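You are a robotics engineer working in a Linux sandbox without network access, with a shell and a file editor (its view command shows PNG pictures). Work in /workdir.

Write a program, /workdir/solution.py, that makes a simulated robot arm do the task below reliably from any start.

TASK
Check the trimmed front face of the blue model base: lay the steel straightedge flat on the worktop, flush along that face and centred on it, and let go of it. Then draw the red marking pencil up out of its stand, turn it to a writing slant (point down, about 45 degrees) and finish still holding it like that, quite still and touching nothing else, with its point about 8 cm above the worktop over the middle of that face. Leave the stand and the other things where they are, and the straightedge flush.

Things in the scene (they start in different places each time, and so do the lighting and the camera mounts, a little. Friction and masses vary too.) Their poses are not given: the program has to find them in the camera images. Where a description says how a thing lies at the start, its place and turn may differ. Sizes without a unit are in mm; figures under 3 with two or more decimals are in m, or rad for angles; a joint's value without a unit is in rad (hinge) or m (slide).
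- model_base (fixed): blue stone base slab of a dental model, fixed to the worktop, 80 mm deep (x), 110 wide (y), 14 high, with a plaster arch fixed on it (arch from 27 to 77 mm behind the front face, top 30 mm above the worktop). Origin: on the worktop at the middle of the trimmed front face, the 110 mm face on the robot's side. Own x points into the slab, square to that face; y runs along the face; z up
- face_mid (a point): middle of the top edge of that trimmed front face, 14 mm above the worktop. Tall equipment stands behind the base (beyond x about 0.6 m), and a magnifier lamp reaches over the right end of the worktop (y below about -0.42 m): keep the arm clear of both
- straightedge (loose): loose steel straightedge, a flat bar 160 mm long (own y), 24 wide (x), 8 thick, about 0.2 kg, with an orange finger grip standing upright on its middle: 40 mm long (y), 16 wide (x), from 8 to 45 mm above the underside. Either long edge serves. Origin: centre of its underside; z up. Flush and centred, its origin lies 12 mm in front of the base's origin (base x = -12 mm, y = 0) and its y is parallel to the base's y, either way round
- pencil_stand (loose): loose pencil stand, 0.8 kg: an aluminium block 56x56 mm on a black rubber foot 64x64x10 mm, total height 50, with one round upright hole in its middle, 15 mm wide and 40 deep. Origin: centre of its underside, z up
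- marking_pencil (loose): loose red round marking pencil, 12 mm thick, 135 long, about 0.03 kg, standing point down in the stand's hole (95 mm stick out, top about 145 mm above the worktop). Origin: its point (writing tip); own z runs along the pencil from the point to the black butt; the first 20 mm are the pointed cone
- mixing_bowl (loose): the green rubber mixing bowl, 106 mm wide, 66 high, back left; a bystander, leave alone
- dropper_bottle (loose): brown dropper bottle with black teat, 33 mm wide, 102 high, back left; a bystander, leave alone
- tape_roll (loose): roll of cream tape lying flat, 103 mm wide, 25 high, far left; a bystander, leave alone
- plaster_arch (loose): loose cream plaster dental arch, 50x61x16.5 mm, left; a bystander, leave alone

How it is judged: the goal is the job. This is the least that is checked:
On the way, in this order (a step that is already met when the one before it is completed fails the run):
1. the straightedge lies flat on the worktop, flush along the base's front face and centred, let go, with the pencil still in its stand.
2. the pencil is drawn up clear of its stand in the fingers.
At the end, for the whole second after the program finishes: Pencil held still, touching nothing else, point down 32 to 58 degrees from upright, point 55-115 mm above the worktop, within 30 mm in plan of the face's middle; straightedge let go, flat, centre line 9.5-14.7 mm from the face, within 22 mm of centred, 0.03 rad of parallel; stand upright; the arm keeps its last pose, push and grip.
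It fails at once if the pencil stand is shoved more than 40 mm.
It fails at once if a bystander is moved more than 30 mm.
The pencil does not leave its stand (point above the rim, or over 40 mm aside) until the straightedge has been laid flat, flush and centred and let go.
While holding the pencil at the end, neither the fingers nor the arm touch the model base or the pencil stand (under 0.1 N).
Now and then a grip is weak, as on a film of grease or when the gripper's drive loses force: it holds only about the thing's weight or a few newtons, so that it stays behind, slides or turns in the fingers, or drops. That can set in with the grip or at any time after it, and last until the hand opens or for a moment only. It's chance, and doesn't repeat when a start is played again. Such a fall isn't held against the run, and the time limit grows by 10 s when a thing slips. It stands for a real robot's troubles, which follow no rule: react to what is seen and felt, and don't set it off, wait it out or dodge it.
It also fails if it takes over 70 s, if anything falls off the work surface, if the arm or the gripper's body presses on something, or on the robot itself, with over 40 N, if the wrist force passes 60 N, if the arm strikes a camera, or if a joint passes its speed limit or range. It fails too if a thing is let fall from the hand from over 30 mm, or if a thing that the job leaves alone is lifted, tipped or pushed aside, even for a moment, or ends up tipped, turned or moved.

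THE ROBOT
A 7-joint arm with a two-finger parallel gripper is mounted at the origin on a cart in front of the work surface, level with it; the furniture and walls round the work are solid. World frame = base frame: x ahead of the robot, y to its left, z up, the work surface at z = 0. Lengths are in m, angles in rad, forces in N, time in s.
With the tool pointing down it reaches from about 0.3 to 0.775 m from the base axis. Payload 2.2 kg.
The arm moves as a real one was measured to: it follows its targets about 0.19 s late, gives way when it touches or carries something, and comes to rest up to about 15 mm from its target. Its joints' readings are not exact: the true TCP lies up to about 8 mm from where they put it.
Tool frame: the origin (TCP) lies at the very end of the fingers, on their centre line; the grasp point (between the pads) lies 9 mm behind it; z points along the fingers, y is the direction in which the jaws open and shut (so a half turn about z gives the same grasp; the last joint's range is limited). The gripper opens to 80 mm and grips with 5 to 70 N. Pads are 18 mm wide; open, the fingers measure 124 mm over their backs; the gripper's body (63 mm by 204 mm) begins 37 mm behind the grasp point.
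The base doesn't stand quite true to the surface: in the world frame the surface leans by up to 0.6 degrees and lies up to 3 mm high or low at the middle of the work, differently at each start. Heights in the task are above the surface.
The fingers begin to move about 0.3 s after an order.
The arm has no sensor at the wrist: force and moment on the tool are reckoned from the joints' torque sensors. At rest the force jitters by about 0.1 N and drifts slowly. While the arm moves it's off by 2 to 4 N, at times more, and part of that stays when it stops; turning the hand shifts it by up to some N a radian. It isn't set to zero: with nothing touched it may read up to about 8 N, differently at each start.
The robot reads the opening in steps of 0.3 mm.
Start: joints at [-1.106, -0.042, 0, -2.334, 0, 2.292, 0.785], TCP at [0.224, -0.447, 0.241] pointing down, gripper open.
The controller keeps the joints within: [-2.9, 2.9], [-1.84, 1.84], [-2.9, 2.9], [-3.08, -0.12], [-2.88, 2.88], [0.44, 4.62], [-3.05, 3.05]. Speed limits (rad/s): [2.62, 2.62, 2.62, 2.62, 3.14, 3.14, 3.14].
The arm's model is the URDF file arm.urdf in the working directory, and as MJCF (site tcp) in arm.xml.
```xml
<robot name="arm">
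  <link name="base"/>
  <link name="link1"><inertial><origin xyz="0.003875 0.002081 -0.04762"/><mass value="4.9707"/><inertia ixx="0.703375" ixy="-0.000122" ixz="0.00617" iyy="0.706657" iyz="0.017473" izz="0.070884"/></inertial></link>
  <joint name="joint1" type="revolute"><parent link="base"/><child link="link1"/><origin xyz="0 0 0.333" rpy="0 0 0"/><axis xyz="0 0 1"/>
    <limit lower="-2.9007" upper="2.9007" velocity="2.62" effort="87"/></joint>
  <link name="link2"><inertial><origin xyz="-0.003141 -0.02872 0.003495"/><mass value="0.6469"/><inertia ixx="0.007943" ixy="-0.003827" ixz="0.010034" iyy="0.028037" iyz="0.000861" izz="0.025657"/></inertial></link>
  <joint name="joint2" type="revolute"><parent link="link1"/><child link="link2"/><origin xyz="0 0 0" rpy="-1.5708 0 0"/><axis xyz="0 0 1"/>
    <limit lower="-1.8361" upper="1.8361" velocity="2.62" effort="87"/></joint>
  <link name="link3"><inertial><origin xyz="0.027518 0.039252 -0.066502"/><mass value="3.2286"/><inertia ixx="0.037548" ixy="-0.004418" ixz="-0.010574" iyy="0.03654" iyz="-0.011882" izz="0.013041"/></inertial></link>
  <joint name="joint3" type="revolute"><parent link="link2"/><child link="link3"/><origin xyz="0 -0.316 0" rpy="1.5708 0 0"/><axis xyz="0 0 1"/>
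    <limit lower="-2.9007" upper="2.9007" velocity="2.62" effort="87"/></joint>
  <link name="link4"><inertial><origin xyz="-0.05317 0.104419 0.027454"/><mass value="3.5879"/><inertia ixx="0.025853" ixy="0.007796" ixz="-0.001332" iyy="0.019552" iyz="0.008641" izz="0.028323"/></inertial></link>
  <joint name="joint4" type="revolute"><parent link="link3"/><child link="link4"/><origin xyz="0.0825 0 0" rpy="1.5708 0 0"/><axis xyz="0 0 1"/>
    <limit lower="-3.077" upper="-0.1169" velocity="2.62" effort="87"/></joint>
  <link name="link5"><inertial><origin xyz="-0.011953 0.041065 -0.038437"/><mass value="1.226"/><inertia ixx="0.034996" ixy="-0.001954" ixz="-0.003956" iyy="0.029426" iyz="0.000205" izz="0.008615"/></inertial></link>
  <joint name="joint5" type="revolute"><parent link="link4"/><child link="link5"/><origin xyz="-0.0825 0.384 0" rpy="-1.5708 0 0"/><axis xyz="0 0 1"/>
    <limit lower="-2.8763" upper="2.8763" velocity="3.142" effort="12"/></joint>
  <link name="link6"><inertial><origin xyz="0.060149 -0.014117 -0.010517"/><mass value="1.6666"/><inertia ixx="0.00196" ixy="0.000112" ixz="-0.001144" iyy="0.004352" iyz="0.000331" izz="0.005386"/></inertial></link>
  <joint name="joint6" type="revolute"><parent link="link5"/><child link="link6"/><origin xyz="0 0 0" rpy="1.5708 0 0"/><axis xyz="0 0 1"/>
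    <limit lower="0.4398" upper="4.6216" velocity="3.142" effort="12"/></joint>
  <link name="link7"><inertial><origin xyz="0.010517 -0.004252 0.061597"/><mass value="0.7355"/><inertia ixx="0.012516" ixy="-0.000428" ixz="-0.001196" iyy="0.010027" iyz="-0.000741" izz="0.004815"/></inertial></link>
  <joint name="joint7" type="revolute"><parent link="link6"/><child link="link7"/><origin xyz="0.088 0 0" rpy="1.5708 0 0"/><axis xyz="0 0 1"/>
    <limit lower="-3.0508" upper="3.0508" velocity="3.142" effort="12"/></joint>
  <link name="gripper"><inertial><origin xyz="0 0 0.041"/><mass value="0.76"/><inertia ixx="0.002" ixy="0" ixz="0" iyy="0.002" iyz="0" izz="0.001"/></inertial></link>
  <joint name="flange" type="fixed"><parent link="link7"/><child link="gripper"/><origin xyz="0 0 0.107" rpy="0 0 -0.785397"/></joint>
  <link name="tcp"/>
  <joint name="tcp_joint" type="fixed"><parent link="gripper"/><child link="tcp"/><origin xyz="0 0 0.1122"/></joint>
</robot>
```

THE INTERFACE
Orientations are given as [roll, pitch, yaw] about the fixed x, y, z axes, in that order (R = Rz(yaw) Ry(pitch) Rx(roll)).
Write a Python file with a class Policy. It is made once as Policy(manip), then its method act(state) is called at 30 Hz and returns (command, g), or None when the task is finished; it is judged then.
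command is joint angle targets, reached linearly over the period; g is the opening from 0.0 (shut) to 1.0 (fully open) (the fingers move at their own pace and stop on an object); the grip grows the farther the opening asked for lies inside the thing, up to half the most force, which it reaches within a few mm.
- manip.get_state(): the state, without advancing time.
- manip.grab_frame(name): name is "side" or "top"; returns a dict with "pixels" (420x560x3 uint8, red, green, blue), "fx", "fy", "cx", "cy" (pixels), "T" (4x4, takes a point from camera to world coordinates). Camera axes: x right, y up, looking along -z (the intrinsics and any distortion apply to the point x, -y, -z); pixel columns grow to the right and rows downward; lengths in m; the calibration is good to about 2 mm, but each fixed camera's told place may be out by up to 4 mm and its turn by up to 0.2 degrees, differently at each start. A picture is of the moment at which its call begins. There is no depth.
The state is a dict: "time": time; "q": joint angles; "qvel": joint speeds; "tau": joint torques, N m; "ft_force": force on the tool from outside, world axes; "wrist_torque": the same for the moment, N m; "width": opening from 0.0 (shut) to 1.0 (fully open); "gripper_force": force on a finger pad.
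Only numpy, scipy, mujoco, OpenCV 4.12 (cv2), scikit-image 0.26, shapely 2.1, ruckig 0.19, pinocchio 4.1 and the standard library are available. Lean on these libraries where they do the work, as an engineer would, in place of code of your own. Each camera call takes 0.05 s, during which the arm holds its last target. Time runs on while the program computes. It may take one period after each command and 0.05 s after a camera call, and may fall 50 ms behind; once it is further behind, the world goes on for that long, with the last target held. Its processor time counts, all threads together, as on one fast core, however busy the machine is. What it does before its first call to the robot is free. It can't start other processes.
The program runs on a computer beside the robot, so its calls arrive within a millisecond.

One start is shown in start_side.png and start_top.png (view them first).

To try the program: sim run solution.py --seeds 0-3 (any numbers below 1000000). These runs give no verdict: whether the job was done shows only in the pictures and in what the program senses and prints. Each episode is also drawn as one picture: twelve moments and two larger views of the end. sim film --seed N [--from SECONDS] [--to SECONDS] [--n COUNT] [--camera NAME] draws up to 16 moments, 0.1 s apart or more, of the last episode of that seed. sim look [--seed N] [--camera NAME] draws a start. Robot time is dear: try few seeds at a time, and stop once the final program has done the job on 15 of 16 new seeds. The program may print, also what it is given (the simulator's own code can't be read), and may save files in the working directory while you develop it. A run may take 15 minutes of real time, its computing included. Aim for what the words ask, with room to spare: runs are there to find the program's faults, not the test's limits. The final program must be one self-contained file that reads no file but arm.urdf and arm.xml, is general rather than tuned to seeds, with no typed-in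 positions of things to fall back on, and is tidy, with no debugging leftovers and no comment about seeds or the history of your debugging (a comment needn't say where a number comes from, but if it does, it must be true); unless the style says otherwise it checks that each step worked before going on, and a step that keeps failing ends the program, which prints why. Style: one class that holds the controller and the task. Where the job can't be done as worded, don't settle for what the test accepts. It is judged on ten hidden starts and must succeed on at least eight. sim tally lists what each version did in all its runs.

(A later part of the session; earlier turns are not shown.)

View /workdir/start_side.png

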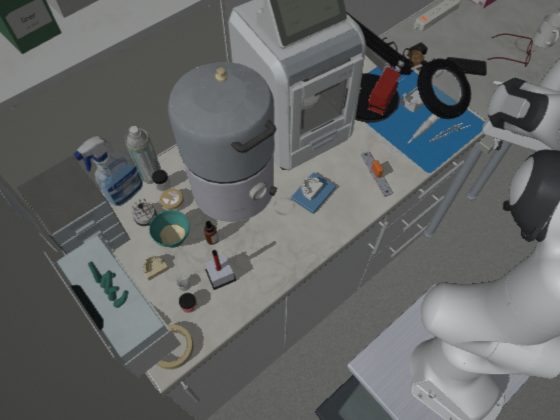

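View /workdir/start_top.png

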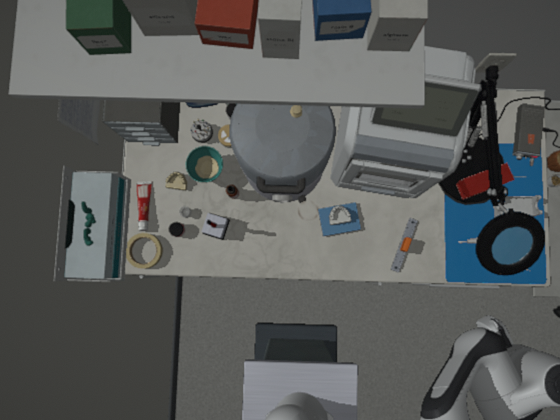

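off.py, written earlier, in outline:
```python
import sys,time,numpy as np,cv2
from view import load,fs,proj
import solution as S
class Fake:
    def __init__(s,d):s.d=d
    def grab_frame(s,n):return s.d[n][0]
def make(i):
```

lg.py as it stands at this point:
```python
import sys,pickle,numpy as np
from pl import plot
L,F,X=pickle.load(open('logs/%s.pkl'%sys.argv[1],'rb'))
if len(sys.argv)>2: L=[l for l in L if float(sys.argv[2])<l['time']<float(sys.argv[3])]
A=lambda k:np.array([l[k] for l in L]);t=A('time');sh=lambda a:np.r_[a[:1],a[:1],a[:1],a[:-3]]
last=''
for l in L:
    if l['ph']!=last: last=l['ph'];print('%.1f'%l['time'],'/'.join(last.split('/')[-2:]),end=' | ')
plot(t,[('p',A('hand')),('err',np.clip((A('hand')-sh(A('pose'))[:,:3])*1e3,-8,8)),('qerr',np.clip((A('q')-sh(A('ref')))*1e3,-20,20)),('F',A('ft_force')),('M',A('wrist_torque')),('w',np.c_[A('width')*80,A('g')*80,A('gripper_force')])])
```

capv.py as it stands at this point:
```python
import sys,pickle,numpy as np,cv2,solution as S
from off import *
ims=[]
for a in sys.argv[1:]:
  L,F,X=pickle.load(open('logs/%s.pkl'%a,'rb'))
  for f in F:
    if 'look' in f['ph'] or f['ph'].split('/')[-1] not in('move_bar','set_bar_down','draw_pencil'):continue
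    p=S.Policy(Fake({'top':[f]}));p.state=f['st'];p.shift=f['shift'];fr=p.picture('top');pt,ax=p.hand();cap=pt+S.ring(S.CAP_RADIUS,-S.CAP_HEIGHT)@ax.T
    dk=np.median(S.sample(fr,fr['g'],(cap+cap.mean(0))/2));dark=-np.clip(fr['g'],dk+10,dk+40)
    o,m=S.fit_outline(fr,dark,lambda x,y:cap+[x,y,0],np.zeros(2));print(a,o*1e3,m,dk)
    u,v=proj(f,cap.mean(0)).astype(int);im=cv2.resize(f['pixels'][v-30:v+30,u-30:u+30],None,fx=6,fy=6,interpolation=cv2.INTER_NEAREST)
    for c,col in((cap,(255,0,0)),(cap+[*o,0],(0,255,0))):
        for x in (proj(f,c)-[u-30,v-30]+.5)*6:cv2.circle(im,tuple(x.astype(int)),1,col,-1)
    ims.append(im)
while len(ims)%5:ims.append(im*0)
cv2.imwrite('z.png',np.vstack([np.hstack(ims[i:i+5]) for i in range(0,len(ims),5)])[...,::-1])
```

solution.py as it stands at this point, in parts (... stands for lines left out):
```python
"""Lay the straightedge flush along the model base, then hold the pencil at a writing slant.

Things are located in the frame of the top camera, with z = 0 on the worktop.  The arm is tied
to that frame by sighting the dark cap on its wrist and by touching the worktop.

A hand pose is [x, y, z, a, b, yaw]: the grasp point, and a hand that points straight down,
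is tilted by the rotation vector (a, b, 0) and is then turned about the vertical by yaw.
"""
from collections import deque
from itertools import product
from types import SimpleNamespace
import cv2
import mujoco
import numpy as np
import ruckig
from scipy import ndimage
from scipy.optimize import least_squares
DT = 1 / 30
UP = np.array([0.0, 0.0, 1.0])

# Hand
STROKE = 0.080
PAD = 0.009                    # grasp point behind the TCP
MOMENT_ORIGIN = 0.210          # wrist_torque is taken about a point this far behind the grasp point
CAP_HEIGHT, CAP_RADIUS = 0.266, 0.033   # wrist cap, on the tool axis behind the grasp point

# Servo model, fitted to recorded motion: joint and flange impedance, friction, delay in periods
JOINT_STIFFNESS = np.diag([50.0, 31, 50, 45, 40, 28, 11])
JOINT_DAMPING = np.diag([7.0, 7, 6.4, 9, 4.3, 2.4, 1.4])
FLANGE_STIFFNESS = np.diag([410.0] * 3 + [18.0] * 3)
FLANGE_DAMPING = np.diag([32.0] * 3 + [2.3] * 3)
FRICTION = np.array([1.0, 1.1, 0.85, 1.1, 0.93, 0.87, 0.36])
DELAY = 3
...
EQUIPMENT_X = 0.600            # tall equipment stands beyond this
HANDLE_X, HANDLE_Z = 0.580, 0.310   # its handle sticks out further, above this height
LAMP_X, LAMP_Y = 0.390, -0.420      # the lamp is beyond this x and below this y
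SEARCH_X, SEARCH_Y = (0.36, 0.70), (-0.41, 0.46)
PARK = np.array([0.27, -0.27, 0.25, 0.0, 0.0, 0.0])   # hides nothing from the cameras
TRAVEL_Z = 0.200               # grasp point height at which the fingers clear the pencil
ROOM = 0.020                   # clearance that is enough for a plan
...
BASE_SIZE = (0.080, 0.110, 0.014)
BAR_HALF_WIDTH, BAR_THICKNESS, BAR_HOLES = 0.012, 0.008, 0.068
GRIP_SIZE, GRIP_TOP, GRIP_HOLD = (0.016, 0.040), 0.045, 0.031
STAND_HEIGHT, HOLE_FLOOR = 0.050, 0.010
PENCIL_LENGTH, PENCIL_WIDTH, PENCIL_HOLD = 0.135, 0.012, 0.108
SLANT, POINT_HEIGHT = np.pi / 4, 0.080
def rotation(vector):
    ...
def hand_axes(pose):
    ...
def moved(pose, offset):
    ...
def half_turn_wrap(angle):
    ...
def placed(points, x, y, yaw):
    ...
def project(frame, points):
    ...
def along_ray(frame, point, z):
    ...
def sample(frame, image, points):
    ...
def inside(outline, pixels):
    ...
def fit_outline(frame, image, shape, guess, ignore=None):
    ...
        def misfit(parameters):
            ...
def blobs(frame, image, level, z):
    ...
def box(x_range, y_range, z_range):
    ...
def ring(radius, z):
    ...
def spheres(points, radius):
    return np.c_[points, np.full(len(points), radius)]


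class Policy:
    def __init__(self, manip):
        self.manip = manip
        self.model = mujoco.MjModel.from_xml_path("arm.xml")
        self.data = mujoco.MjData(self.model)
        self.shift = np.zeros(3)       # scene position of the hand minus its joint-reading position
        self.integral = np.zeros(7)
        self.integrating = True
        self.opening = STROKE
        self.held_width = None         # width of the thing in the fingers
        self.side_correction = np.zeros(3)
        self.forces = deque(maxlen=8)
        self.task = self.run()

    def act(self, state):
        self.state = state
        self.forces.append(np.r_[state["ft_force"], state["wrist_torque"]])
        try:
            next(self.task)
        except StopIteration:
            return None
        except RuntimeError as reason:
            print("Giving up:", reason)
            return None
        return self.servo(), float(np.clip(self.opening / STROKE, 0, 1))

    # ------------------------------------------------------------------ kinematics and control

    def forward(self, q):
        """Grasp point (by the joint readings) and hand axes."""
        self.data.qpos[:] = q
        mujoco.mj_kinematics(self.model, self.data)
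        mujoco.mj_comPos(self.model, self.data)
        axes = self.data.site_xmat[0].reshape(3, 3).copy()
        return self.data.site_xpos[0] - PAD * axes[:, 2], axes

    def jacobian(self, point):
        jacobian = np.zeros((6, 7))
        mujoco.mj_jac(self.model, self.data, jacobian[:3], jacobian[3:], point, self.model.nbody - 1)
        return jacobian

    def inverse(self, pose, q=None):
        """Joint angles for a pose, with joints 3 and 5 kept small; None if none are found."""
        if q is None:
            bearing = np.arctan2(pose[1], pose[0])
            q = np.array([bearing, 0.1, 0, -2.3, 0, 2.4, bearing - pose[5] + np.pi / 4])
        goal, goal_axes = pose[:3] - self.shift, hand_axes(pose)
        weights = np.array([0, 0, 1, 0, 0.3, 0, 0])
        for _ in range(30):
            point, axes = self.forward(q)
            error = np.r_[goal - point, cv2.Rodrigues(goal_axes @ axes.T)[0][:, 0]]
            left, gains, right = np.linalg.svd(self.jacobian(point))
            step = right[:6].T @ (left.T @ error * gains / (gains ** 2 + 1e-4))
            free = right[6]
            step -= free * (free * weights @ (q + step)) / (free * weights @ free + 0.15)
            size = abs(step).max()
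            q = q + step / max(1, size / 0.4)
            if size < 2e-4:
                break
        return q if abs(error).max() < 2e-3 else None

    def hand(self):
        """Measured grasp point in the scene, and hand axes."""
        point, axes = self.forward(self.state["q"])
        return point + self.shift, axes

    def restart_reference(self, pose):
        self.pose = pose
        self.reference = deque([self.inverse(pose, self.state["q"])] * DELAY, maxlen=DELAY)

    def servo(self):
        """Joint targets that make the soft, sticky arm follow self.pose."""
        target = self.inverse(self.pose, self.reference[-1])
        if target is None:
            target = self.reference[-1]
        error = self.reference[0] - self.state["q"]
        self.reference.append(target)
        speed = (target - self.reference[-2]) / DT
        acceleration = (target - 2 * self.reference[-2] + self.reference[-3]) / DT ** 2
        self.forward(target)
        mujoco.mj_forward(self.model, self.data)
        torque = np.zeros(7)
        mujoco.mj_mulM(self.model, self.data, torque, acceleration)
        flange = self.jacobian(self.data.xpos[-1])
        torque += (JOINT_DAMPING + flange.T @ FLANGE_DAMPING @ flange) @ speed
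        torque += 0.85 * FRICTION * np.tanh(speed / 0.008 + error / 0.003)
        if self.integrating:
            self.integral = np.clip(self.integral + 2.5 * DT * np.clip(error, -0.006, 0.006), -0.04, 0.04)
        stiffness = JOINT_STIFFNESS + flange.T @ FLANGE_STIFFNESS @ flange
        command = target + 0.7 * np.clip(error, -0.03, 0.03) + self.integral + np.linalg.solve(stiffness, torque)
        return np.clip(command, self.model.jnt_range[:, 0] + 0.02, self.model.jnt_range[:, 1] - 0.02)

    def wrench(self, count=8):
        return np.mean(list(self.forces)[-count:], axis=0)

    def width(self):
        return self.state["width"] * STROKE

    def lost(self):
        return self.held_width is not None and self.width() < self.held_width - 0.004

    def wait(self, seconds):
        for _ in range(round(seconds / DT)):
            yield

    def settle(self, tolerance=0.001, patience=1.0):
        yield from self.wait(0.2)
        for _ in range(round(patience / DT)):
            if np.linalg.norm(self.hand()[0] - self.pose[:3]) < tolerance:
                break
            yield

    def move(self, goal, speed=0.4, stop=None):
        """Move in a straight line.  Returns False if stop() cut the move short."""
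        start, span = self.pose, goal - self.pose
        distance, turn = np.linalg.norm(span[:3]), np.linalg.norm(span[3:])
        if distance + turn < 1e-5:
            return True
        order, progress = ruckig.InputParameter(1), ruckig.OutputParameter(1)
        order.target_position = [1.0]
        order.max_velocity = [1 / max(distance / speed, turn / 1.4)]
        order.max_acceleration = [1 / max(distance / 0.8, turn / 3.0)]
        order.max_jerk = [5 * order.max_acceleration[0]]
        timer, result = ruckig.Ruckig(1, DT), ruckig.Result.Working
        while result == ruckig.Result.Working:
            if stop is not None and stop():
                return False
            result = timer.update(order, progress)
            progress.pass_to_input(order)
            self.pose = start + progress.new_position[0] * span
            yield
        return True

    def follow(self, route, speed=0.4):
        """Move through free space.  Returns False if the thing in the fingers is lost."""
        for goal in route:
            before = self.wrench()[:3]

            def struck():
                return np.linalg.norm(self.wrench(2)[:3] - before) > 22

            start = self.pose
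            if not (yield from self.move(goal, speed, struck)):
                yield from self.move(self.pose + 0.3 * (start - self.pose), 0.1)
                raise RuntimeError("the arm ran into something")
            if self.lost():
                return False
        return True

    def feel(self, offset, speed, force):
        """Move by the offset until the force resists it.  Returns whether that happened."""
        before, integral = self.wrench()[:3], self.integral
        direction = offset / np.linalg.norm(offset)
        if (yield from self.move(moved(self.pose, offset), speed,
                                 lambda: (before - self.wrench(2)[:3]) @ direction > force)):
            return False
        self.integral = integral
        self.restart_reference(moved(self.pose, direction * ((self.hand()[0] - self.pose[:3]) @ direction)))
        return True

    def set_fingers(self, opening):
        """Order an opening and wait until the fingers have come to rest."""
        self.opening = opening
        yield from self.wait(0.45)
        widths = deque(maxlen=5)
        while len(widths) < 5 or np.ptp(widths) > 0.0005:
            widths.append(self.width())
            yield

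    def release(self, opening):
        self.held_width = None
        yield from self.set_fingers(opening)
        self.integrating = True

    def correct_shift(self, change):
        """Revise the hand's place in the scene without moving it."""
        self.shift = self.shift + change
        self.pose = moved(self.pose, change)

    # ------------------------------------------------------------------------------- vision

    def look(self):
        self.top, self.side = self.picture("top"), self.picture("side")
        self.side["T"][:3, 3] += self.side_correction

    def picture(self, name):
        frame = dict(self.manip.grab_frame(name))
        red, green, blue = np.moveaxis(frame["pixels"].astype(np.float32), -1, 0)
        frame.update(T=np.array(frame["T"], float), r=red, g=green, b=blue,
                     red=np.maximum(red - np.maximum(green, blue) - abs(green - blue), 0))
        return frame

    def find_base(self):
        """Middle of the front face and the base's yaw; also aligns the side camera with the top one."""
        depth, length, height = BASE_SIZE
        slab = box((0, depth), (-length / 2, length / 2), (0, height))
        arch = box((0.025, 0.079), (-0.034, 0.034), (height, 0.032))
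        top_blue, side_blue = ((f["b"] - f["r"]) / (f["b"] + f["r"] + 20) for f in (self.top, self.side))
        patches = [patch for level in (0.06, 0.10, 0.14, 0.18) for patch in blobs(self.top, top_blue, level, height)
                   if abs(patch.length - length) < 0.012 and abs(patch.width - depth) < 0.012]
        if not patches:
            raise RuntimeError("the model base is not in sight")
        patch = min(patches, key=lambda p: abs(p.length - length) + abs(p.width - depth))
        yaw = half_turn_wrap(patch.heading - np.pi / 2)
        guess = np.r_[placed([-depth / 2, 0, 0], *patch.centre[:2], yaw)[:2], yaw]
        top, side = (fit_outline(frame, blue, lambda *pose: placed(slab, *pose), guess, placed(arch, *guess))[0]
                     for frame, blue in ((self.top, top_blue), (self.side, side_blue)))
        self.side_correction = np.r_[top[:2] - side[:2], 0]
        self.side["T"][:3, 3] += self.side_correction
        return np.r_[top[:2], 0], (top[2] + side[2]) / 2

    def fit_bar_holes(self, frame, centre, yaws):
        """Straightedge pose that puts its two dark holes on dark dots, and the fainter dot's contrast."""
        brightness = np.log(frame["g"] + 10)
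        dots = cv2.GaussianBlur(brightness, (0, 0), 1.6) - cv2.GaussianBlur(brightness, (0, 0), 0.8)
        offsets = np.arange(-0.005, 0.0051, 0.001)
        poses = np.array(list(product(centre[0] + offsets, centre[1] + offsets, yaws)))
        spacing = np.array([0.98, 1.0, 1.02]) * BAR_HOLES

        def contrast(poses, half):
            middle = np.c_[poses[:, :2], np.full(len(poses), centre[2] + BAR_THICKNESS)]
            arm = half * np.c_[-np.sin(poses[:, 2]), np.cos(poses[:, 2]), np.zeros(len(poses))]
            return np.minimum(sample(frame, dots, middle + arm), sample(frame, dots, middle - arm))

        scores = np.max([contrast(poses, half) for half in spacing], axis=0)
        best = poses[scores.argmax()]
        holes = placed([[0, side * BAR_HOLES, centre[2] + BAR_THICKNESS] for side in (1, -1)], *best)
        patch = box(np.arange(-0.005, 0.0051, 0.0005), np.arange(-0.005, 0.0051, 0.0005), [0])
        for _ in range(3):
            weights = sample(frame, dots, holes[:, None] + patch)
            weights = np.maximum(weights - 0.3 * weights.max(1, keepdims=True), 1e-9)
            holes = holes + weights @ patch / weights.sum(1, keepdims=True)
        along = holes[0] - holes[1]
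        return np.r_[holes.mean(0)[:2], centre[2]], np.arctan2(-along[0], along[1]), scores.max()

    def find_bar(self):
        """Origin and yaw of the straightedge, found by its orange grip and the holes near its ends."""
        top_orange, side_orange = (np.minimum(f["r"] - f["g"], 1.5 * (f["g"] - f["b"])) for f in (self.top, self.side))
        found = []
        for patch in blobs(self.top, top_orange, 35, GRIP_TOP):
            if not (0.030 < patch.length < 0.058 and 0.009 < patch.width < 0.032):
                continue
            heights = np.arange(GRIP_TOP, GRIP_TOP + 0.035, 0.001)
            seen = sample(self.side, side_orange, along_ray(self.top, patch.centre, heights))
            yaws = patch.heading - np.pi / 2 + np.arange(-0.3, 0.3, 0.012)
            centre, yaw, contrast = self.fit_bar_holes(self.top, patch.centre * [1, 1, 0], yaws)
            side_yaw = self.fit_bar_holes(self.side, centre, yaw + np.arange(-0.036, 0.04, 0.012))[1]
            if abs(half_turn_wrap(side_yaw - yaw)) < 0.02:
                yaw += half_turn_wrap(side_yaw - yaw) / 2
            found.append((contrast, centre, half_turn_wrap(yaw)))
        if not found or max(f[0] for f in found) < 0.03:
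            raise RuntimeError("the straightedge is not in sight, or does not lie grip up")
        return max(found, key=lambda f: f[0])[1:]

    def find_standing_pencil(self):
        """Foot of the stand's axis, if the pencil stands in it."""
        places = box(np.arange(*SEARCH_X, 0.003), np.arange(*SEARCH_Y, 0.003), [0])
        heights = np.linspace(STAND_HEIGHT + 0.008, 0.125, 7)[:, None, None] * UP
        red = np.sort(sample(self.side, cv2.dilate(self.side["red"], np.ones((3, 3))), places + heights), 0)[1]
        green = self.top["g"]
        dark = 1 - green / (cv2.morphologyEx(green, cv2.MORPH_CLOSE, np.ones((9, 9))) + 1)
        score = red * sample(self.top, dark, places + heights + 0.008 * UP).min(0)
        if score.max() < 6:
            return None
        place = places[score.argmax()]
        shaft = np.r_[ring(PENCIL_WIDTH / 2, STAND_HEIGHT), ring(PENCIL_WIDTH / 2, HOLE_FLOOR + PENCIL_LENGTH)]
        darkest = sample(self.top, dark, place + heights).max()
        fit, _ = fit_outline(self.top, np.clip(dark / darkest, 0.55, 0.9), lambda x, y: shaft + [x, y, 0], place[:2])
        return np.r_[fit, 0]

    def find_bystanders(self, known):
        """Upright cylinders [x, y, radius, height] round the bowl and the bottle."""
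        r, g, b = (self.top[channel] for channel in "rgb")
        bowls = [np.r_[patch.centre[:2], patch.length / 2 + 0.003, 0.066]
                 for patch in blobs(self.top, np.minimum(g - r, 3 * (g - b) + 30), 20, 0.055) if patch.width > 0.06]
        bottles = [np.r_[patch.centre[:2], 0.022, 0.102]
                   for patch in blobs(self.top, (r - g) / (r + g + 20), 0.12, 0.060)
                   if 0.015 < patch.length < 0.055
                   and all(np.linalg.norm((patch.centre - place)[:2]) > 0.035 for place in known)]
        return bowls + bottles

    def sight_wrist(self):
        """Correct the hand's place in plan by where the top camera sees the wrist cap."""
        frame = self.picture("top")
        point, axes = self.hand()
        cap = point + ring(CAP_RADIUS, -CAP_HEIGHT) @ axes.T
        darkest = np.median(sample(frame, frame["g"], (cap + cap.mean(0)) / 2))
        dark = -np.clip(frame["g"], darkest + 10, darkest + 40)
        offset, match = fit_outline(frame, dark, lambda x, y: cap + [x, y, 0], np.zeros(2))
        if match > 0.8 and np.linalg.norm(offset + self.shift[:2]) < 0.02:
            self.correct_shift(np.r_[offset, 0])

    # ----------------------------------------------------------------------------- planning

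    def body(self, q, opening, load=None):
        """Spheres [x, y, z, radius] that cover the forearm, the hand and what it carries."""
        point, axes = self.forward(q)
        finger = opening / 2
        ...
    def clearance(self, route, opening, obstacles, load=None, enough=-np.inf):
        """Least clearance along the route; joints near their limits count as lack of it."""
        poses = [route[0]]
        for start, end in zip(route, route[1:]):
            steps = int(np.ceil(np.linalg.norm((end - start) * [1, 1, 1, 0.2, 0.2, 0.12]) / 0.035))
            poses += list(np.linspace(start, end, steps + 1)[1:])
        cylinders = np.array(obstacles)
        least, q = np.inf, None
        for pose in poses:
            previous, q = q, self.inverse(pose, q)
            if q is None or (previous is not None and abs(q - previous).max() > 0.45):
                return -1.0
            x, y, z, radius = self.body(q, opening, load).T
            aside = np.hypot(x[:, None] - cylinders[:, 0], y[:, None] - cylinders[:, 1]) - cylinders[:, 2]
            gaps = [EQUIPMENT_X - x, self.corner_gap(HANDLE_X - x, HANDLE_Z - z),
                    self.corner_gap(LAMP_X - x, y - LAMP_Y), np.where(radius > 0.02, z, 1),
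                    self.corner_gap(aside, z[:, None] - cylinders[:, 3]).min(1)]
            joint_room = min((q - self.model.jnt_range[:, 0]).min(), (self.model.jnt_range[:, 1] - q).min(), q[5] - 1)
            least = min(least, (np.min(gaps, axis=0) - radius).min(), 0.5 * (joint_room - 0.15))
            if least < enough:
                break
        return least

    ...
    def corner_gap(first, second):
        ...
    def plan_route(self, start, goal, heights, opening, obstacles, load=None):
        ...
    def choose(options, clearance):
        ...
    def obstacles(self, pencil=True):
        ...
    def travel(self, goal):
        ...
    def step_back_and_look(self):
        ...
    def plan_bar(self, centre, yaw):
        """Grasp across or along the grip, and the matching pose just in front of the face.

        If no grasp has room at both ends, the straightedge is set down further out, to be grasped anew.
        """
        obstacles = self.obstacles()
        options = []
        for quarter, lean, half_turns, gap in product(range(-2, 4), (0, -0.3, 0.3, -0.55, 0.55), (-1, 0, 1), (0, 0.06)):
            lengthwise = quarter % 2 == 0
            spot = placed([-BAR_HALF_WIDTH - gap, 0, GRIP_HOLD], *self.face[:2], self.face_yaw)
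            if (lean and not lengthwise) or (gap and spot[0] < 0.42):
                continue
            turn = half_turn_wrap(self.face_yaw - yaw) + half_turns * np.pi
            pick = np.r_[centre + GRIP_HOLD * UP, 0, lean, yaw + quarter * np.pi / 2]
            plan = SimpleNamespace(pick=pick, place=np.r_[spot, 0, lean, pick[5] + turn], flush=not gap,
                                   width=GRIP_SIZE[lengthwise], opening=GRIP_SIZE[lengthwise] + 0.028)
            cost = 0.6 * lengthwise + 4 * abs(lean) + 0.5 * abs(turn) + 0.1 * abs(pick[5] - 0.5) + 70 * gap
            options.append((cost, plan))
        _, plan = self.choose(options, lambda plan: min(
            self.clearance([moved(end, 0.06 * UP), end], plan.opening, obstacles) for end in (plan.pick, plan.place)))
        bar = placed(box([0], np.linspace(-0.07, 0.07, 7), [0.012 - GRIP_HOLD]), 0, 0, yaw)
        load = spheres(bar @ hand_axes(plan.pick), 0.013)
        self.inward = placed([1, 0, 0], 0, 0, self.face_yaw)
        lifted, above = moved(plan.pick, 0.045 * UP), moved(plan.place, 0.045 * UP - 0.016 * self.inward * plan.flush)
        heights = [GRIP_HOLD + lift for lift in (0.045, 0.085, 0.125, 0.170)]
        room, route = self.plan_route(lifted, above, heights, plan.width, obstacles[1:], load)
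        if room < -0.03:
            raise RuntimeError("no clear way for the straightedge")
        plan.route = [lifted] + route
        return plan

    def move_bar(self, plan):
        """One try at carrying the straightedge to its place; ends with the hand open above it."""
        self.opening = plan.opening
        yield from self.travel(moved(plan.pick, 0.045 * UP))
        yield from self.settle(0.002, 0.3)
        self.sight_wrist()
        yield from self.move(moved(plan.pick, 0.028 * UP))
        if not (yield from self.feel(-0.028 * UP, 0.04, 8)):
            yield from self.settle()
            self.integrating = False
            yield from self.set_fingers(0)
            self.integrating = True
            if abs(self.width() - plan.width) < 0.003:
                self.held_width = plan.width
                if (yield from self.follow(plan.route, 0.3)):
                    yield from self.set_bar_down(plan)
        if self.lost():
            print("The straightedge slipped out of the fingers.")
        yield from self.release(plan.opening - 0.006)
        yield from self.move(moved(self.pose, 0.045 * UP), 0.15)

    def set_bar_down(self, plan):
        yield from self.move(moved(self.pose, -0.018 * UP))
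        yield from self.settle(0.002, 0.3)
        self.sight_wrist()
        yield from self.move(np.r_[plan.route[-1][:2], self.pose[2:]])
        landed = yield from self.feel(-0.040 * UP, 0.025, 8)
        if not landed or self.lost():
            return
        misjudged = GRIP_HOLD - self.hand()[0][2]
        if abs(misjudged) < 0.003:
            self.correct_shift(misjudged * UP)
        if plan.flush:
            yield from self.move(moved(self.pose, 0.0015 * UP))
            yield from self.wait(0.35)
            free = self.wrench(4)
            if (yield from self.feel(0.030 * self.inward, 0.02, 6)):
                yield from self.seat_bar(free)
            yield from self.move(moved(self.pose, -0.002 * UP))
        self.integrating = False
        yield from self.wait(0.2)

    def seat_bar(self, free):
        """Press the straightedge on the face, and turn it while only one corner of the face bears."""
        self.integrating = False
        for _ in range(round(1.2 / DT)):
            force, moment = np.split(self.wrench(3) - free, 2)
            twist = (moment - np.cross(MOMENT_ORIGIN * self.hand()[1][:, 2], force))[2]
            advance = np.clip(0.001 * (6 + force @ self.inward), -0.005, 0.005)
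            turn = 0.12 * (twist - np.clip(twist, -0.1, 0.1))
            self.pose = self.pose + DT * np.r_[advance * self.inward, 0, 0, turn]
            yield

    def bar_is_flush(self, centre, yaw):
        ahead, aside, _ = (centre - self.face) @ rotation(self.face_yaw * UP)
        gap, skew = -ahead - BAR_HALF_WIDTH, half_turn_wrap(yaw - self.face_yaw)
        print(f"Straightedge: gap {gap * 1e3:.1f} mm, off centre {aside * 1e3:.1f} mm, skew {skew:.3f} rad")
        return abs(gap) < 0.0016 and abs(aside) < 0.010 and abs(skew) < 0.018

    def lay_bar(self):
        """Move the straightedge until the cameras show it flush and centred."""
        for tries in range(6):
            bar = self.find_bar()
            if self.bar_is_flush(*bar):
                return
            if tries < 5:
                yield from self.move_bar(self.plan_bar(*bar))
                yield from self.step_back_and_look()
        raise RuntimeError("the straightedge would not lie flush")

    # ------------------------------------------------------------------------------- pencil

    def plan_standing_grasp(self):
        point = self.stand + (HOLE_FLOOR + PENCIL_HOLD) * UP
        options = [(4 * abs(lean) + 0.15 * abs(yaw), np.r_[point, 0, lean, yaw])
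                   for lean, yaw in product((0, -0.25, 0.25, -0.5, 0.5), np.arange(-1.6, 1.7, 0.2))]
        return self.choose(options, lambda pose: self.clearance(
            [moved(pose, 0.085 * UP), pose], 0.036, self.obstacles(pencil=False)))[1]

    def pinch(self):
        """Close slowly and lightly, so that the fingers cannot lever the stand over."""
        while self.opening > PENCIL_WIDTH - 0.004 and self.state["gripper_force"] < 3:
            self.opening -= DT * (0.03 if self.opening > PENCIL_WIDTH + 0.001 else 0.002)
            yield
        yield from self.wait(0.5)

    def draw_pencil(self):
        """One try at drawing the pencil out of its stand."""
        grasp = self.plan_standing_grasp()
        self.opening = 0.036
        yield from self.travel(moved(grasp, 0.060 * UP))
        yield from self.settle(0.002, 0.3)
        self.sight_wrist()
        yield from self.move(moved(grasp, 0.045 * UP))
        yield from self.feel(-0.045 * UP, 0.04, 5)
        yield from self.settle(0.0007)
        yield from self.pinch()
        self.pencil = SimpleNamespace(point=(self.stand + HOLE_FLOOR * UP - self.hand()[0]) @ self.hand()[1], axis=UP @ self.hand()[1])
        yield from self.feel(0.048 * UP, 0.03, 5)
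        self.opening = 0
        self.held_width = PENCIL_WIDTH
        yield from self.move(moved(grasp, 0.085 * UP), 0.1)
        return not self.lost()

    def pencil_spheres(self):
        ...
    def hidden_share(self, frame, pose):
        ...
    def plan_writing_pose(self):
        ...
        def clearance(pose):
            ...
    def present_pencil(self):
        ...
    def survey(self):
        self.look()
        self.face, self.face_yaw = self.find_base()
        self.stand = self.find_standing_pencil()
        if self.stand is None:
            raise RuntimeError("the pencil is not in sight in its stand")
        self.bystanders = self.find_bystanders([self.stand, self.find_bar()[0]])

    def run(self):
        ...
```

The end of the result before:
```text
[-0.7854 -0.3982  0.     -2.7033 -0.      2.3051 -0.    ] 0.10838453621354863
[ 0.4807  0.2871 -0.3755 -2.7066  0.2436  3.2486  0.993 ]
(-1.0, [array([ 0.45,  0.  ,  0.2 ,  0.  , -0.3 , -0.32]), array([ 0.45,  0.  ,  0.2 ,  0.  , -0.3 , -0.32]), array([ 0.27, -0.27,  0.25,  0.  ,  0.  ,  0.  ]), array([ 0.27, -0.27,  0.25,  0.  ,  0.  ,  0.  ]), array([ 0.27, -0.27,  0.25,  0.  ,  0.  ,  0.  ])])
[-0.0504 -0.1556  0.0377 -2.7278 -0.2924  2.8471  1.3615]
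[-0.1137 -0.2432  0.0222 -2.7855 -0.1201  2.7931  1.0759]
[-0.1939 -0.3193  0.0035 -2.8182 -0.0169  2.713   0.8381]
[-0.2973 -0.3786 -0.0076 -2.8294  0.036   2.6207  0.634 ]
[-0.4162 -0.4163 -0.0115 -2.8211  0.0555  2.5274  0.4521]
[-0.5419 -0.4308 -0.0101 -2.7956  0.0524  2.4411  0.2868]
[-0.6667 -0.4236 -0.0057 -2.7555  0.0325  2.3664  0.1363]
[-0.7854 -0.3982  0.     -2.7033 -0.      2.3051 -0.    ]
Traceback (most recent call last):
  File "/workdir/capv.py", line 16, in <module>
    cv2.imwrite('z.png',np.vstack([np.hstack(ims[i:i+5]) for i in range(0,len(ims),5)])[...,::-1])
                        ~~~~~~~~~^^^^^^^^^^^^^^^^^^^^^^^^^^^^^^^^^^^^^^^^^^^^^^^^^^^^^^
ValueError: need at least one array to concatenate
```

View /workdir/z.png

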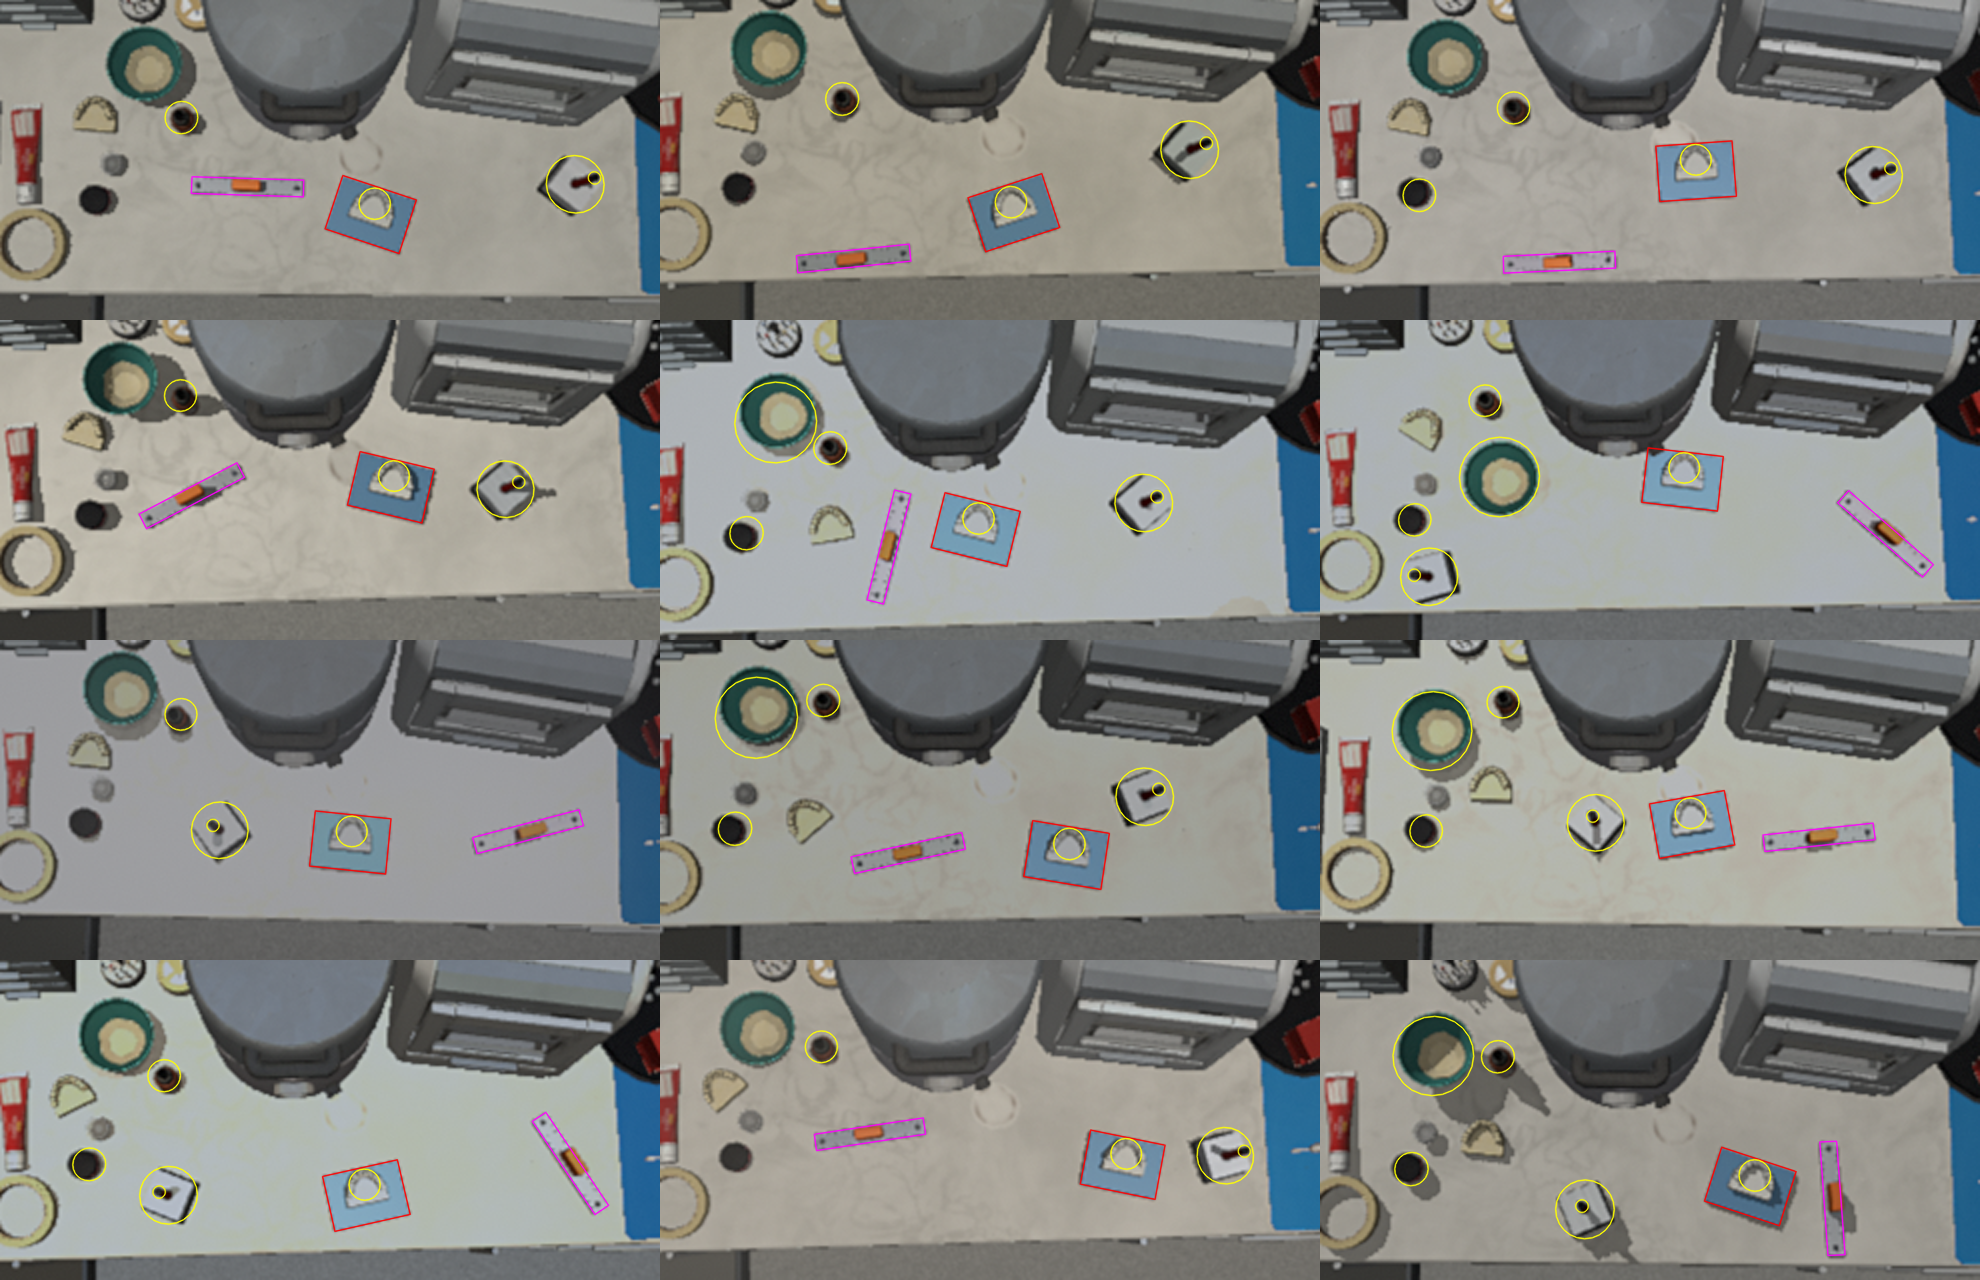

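```bash
cd /workdir; python3 - <<'E'
s=open('solution.py').read()
s=s.replace('''"""Joint angles for a pose, with joints 3 and 5 kept small; None if none are found."""''','''"""Joint angles for a pose, or None.  As the arm moves, joints 3 and 5 are eased towards zero."""''')
s=s.replace('''        weights = np.array([0, 0, 1, 0, 0.3, 0, 0])
''','''        weights = np.array([0, 0, 1, 0, 0.4, 0, 0])
''')
s=s.replace('''            free = right[6]
            step -= free * (free * weights @ (q + step)) / (free * weights @ free + 0.15)
            size = abs(step).max()
            q = q + step / max(1, size / 0.4)
''','''            size = abs(step).max()
            step -= right[6] * (right[6] @ (weights * q)) * min(1, 4 * size)
            q = q + step / max(1, size / 0.4)
''')
s=s.replace('''        least, q = np.inf, None
        for pose in poses:
            previous, q = q, self.inverse(pose, q)
''','''        least, q = np.inf, self.reference[-1] if route[0] is self.pose else None
        for pose in poses:
            previous, q = q, self.inverse(pose, q)
''')
open('solution.py','w').write(s)
s=open('capv.py').read()
s=s.replace("for f in F:","for f,nx in zip(F,F[1:]+[F[0]]):").replace("if 'look' in f['ph'] or f['ph'].split('/')[-1] not in('move_bar','set_bar_down','draw_pencil'):continue","if f['name']=='side' or nx['name']=='side':continue")
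open('capv.py','w').write(s)
E
python3 capv.py 420522; python3 -c "
from off import *
p=make(0);p.survey()
a=np.array([.45,0,.076,0,-.3,-.32]);print(p.inverse(a));print(p.plan_route(a,S.PARK,[.2],.06,p.obstacles())[0])"
```

View /workdir/z.png

```text
420522 [-2.8288  2.4065] 0.7658649605032626 62.06898
420522 [-4.9583  2.206 ] 0.6323827451366992 59.435448
[ 0.4622  0.286  -0.4814 -2.7022 -0.321   3.2472  1.4459]
0.05010091446451344
```

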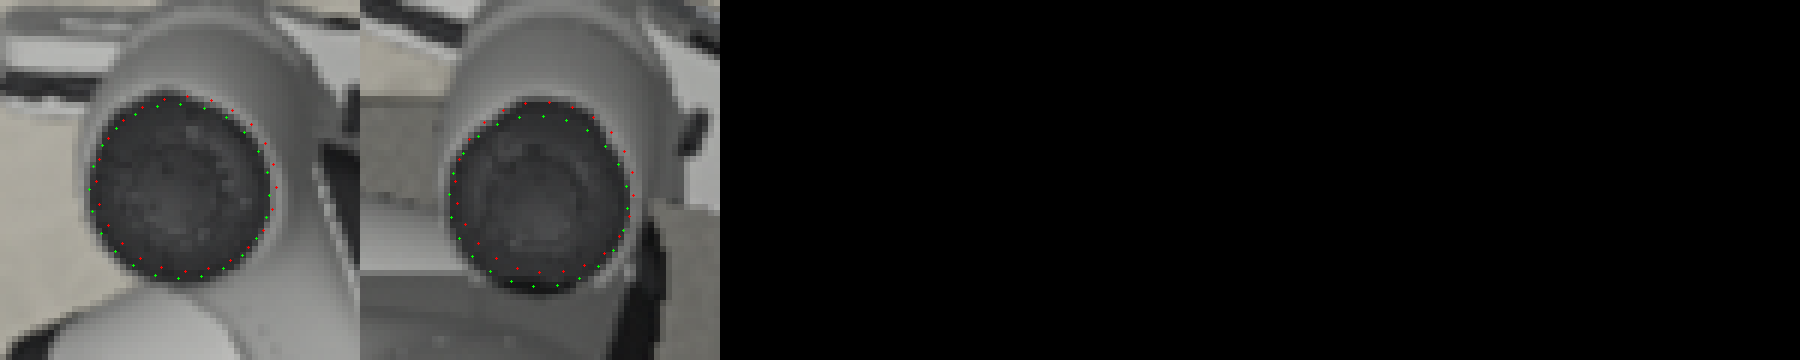

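```bash
cd /workdir; python3 - <<'E'
import re
s=open('solution.py').read()
def rep(a,b):
    global s
    assert s.count(a)==1,(s.count(a),a); s=s.replace(a,b)
def cut(a,b,new=''):
    global s
    i=s.index(a);j=s.index(b,i);s=s[:i]+new+s[j:]
cut('    def sight_wrist','    # ----------------------------------------------------------------------------- planning')
cut('CAP_HEIGHT,','\n# Servo')
rep('''to that frame by sighting the dark cap on its wrist and by touching the worktop.''','''to that frame by seeing where the straightedge lies after the fingers have let go of it.''')
rep('''        yield from self.settle(0.002, 0.3)
        self.sight_wrist()
        yield from self.move(moved(plan.pick, 0.028 * UP))
''','')
rep("yield from self.travel(moved(plan.pick, 0.045 * UP))","yield from self.travel(moved(plan.pick, 0.034 * UP))\n        yield from self.wait(0.3)")
rep("self.feel(-0.028 * UP, 0.04, 8)","self.feel(-0.034 * UP, 0.04, 8)")
cut('    def set_bar_down','    def seat_bar','''    def set_bar_down(self, plan):
        """Touch down in front of the face, slide up to it and come to rest there."""
        yield from self.move(moved(self.pose, -0.018 * UP))
        yield from self.wait(0.3)
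        if not (yield from self.feel(-0.040 * UP, 0.025, 8)) or self.lost():
            return
        if plan.flush:
            yield from self.move(moved(self.pose, 0.0015 * UP))
            yield from self.wait(0.35)
            free = self.wrench(4)
            if (yield from self.feel(0.036 * self.inward, 0.02, 6)):
                yield from self.seat_bar(free)
            yield from self.move(moved(self.pose, -0.002 * UP))
        self.integrating = False
        yield from self.wait(0.2)
        self.restart_reference(np.r_[self.hand()[0], self.pose[3:]])
        if not self.lost():
            self.let_go_at = self.hand()

''')
rep("0.016 * self.inward * plan.flush","0.020 * self.inward * plan.flush")
rep("        self.opening = plan.opening\n","        self.opening, self.let_go_at = plan.opening, None\n")
rep('''            bar = self.find_bar()
''','''            bar = self.find_bar()
            self.gauge_hand(bar[0])
''')
rep('''    def lay_bar(self):''','''    def gauge_hand(self, centre):
        """The straightedge was midway between the jaws when they opened: that places the hand."""
        if self.let_go_at is not None:
            point, axes = self.let_go_at
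            jaw = axes[:, 1] * [1, 1, 0]
            error = (centre - point) @ jaw
            if abs(error) < 0.013:
                self.correct_shift(error * jaw)
                self.gauged_direction = jaw
        self.let_go_at = None

    def lay_bar(self):''')
rep('''        self.side_correction = np.zeros(3)
''','''        self.let_go_at = None          # hand at the last orderly release of the straightedge
        self.gauged_direction = np.zeros(3)   # direction in which self.shift has been measured
        self.side_correction = np.zeros(3)
''')
rep('''        self.stand = self.find_standing_pencil()
''','''        self.correct_shift(0.4 * self.side_correction)   # the truth lies between the two cameras
        self.stand = self.find_standing_pencil()
''')
cut('    def plan_standing_grasp','        return self.choose(options, lambda pose','''    def plan_standing_grasp(self):
        """Best with the jaws along the gauged direction, and leaning so that the pencil crosses the pads."""
        point = self.stand + (HOLE_FLOOR + PENCIL_HOLD) * UP
        options = []
        for lean, yaw in product((0, -0.35, 0.35, -0.55, 0.55), np.arange(-1.6, 1.7, 0.2)):
            pose = np.r_[point, 0, lean, yaw]
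            ungauged = abs(hand_axes(pose)[:, 0] @ self.gauged_direction)
            options.append((4 * abs(abs(lean) - 0.35) + 0.2 * (lean > 0) + 0.3 * abs(yaw) + ungauged, pose))
''')
rep('''        yield from self.travel(moved(grasp, 0.060 * UP))
        yield from self.settle(0.002, 0.3)
        self.sight_wrist()
        yield from self.move(moved(grasp, 0.045 * UP))
''','''        yield from self.travel(moved(grasp, 0.045 * UP))
        yield from self.wait(0.3)
''')
open('solution.py','w').write(s)
E
cat solution.py hook.py > dev.py; sim run dev.py --seeds 0-1; python3 lg.py 420522 10 40
```

View /workdir/p.png

```text
seed 0: ran (16.79 s, 0.16 s of it while the program computed)
  peaks (forces smoothed over 0.04 s; joint_speed as a share of its limit): {'wrist_N': 10.24, 'joint_speed': 0.35}
  printed:
      t 0.0 shift [ 2.2 -1.5  0. ] at [ 0.23 -0.45  0.25  0.    0.   -1.11]
    Straightedge: gap -34.1 mm, off centre 179.0 mm, skew 0.292 rad
    Giving up: no clear way for the hand
    log 420522
seed 1: ran (31.02 s, 0.15 s of it while the program computed)
  peaks (forces smoothed over 0.04 s; joint_speed as a share of its limit): {'wrist_N': 7.9, 'joint_speed': 0.47}
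  printed:
      t 0.0 shift [-1.4  3.2  0. ] at [ 0.22 -0.44  0.25  0.    0.   -1.11]
    Straightedge: gap -60.8 mm, off centre 235.1 mm, skew -0.213 rad
      t 18.1 shift [-3.1  8.9  0. ] at [ 0.27 -0.26  0.25  0.    0.   -0.  ]
      bar-hand in tool axes [ 1.7 -5.9 -0.2]
    Straightedge: gap 0.2 mm, off centre 6.2 mm, skew 0.000 rad
      pinch dF [-0.01  1.14  0.79] w 11.7 cmd 11.3 f 12.8
    log 434310
seed 0 drawn, picture: /workdir/pics/film_16_0.png
seed 1 drawn, picture: /workdir/pics/film_16_1.png
2 run
10.0 feel/move | 10.3 set_bar_down/move | 10.6 set_bar_down/wait | 10.9 feel/move | 12.3 set_bar_down/seat_bar | 13.5 set_bar_down/move | 13.7 set_bar_down/wait | 13.9 set_fingers/wait | 14.4 release/set_fingers | 14.8 move_bar/move |
```

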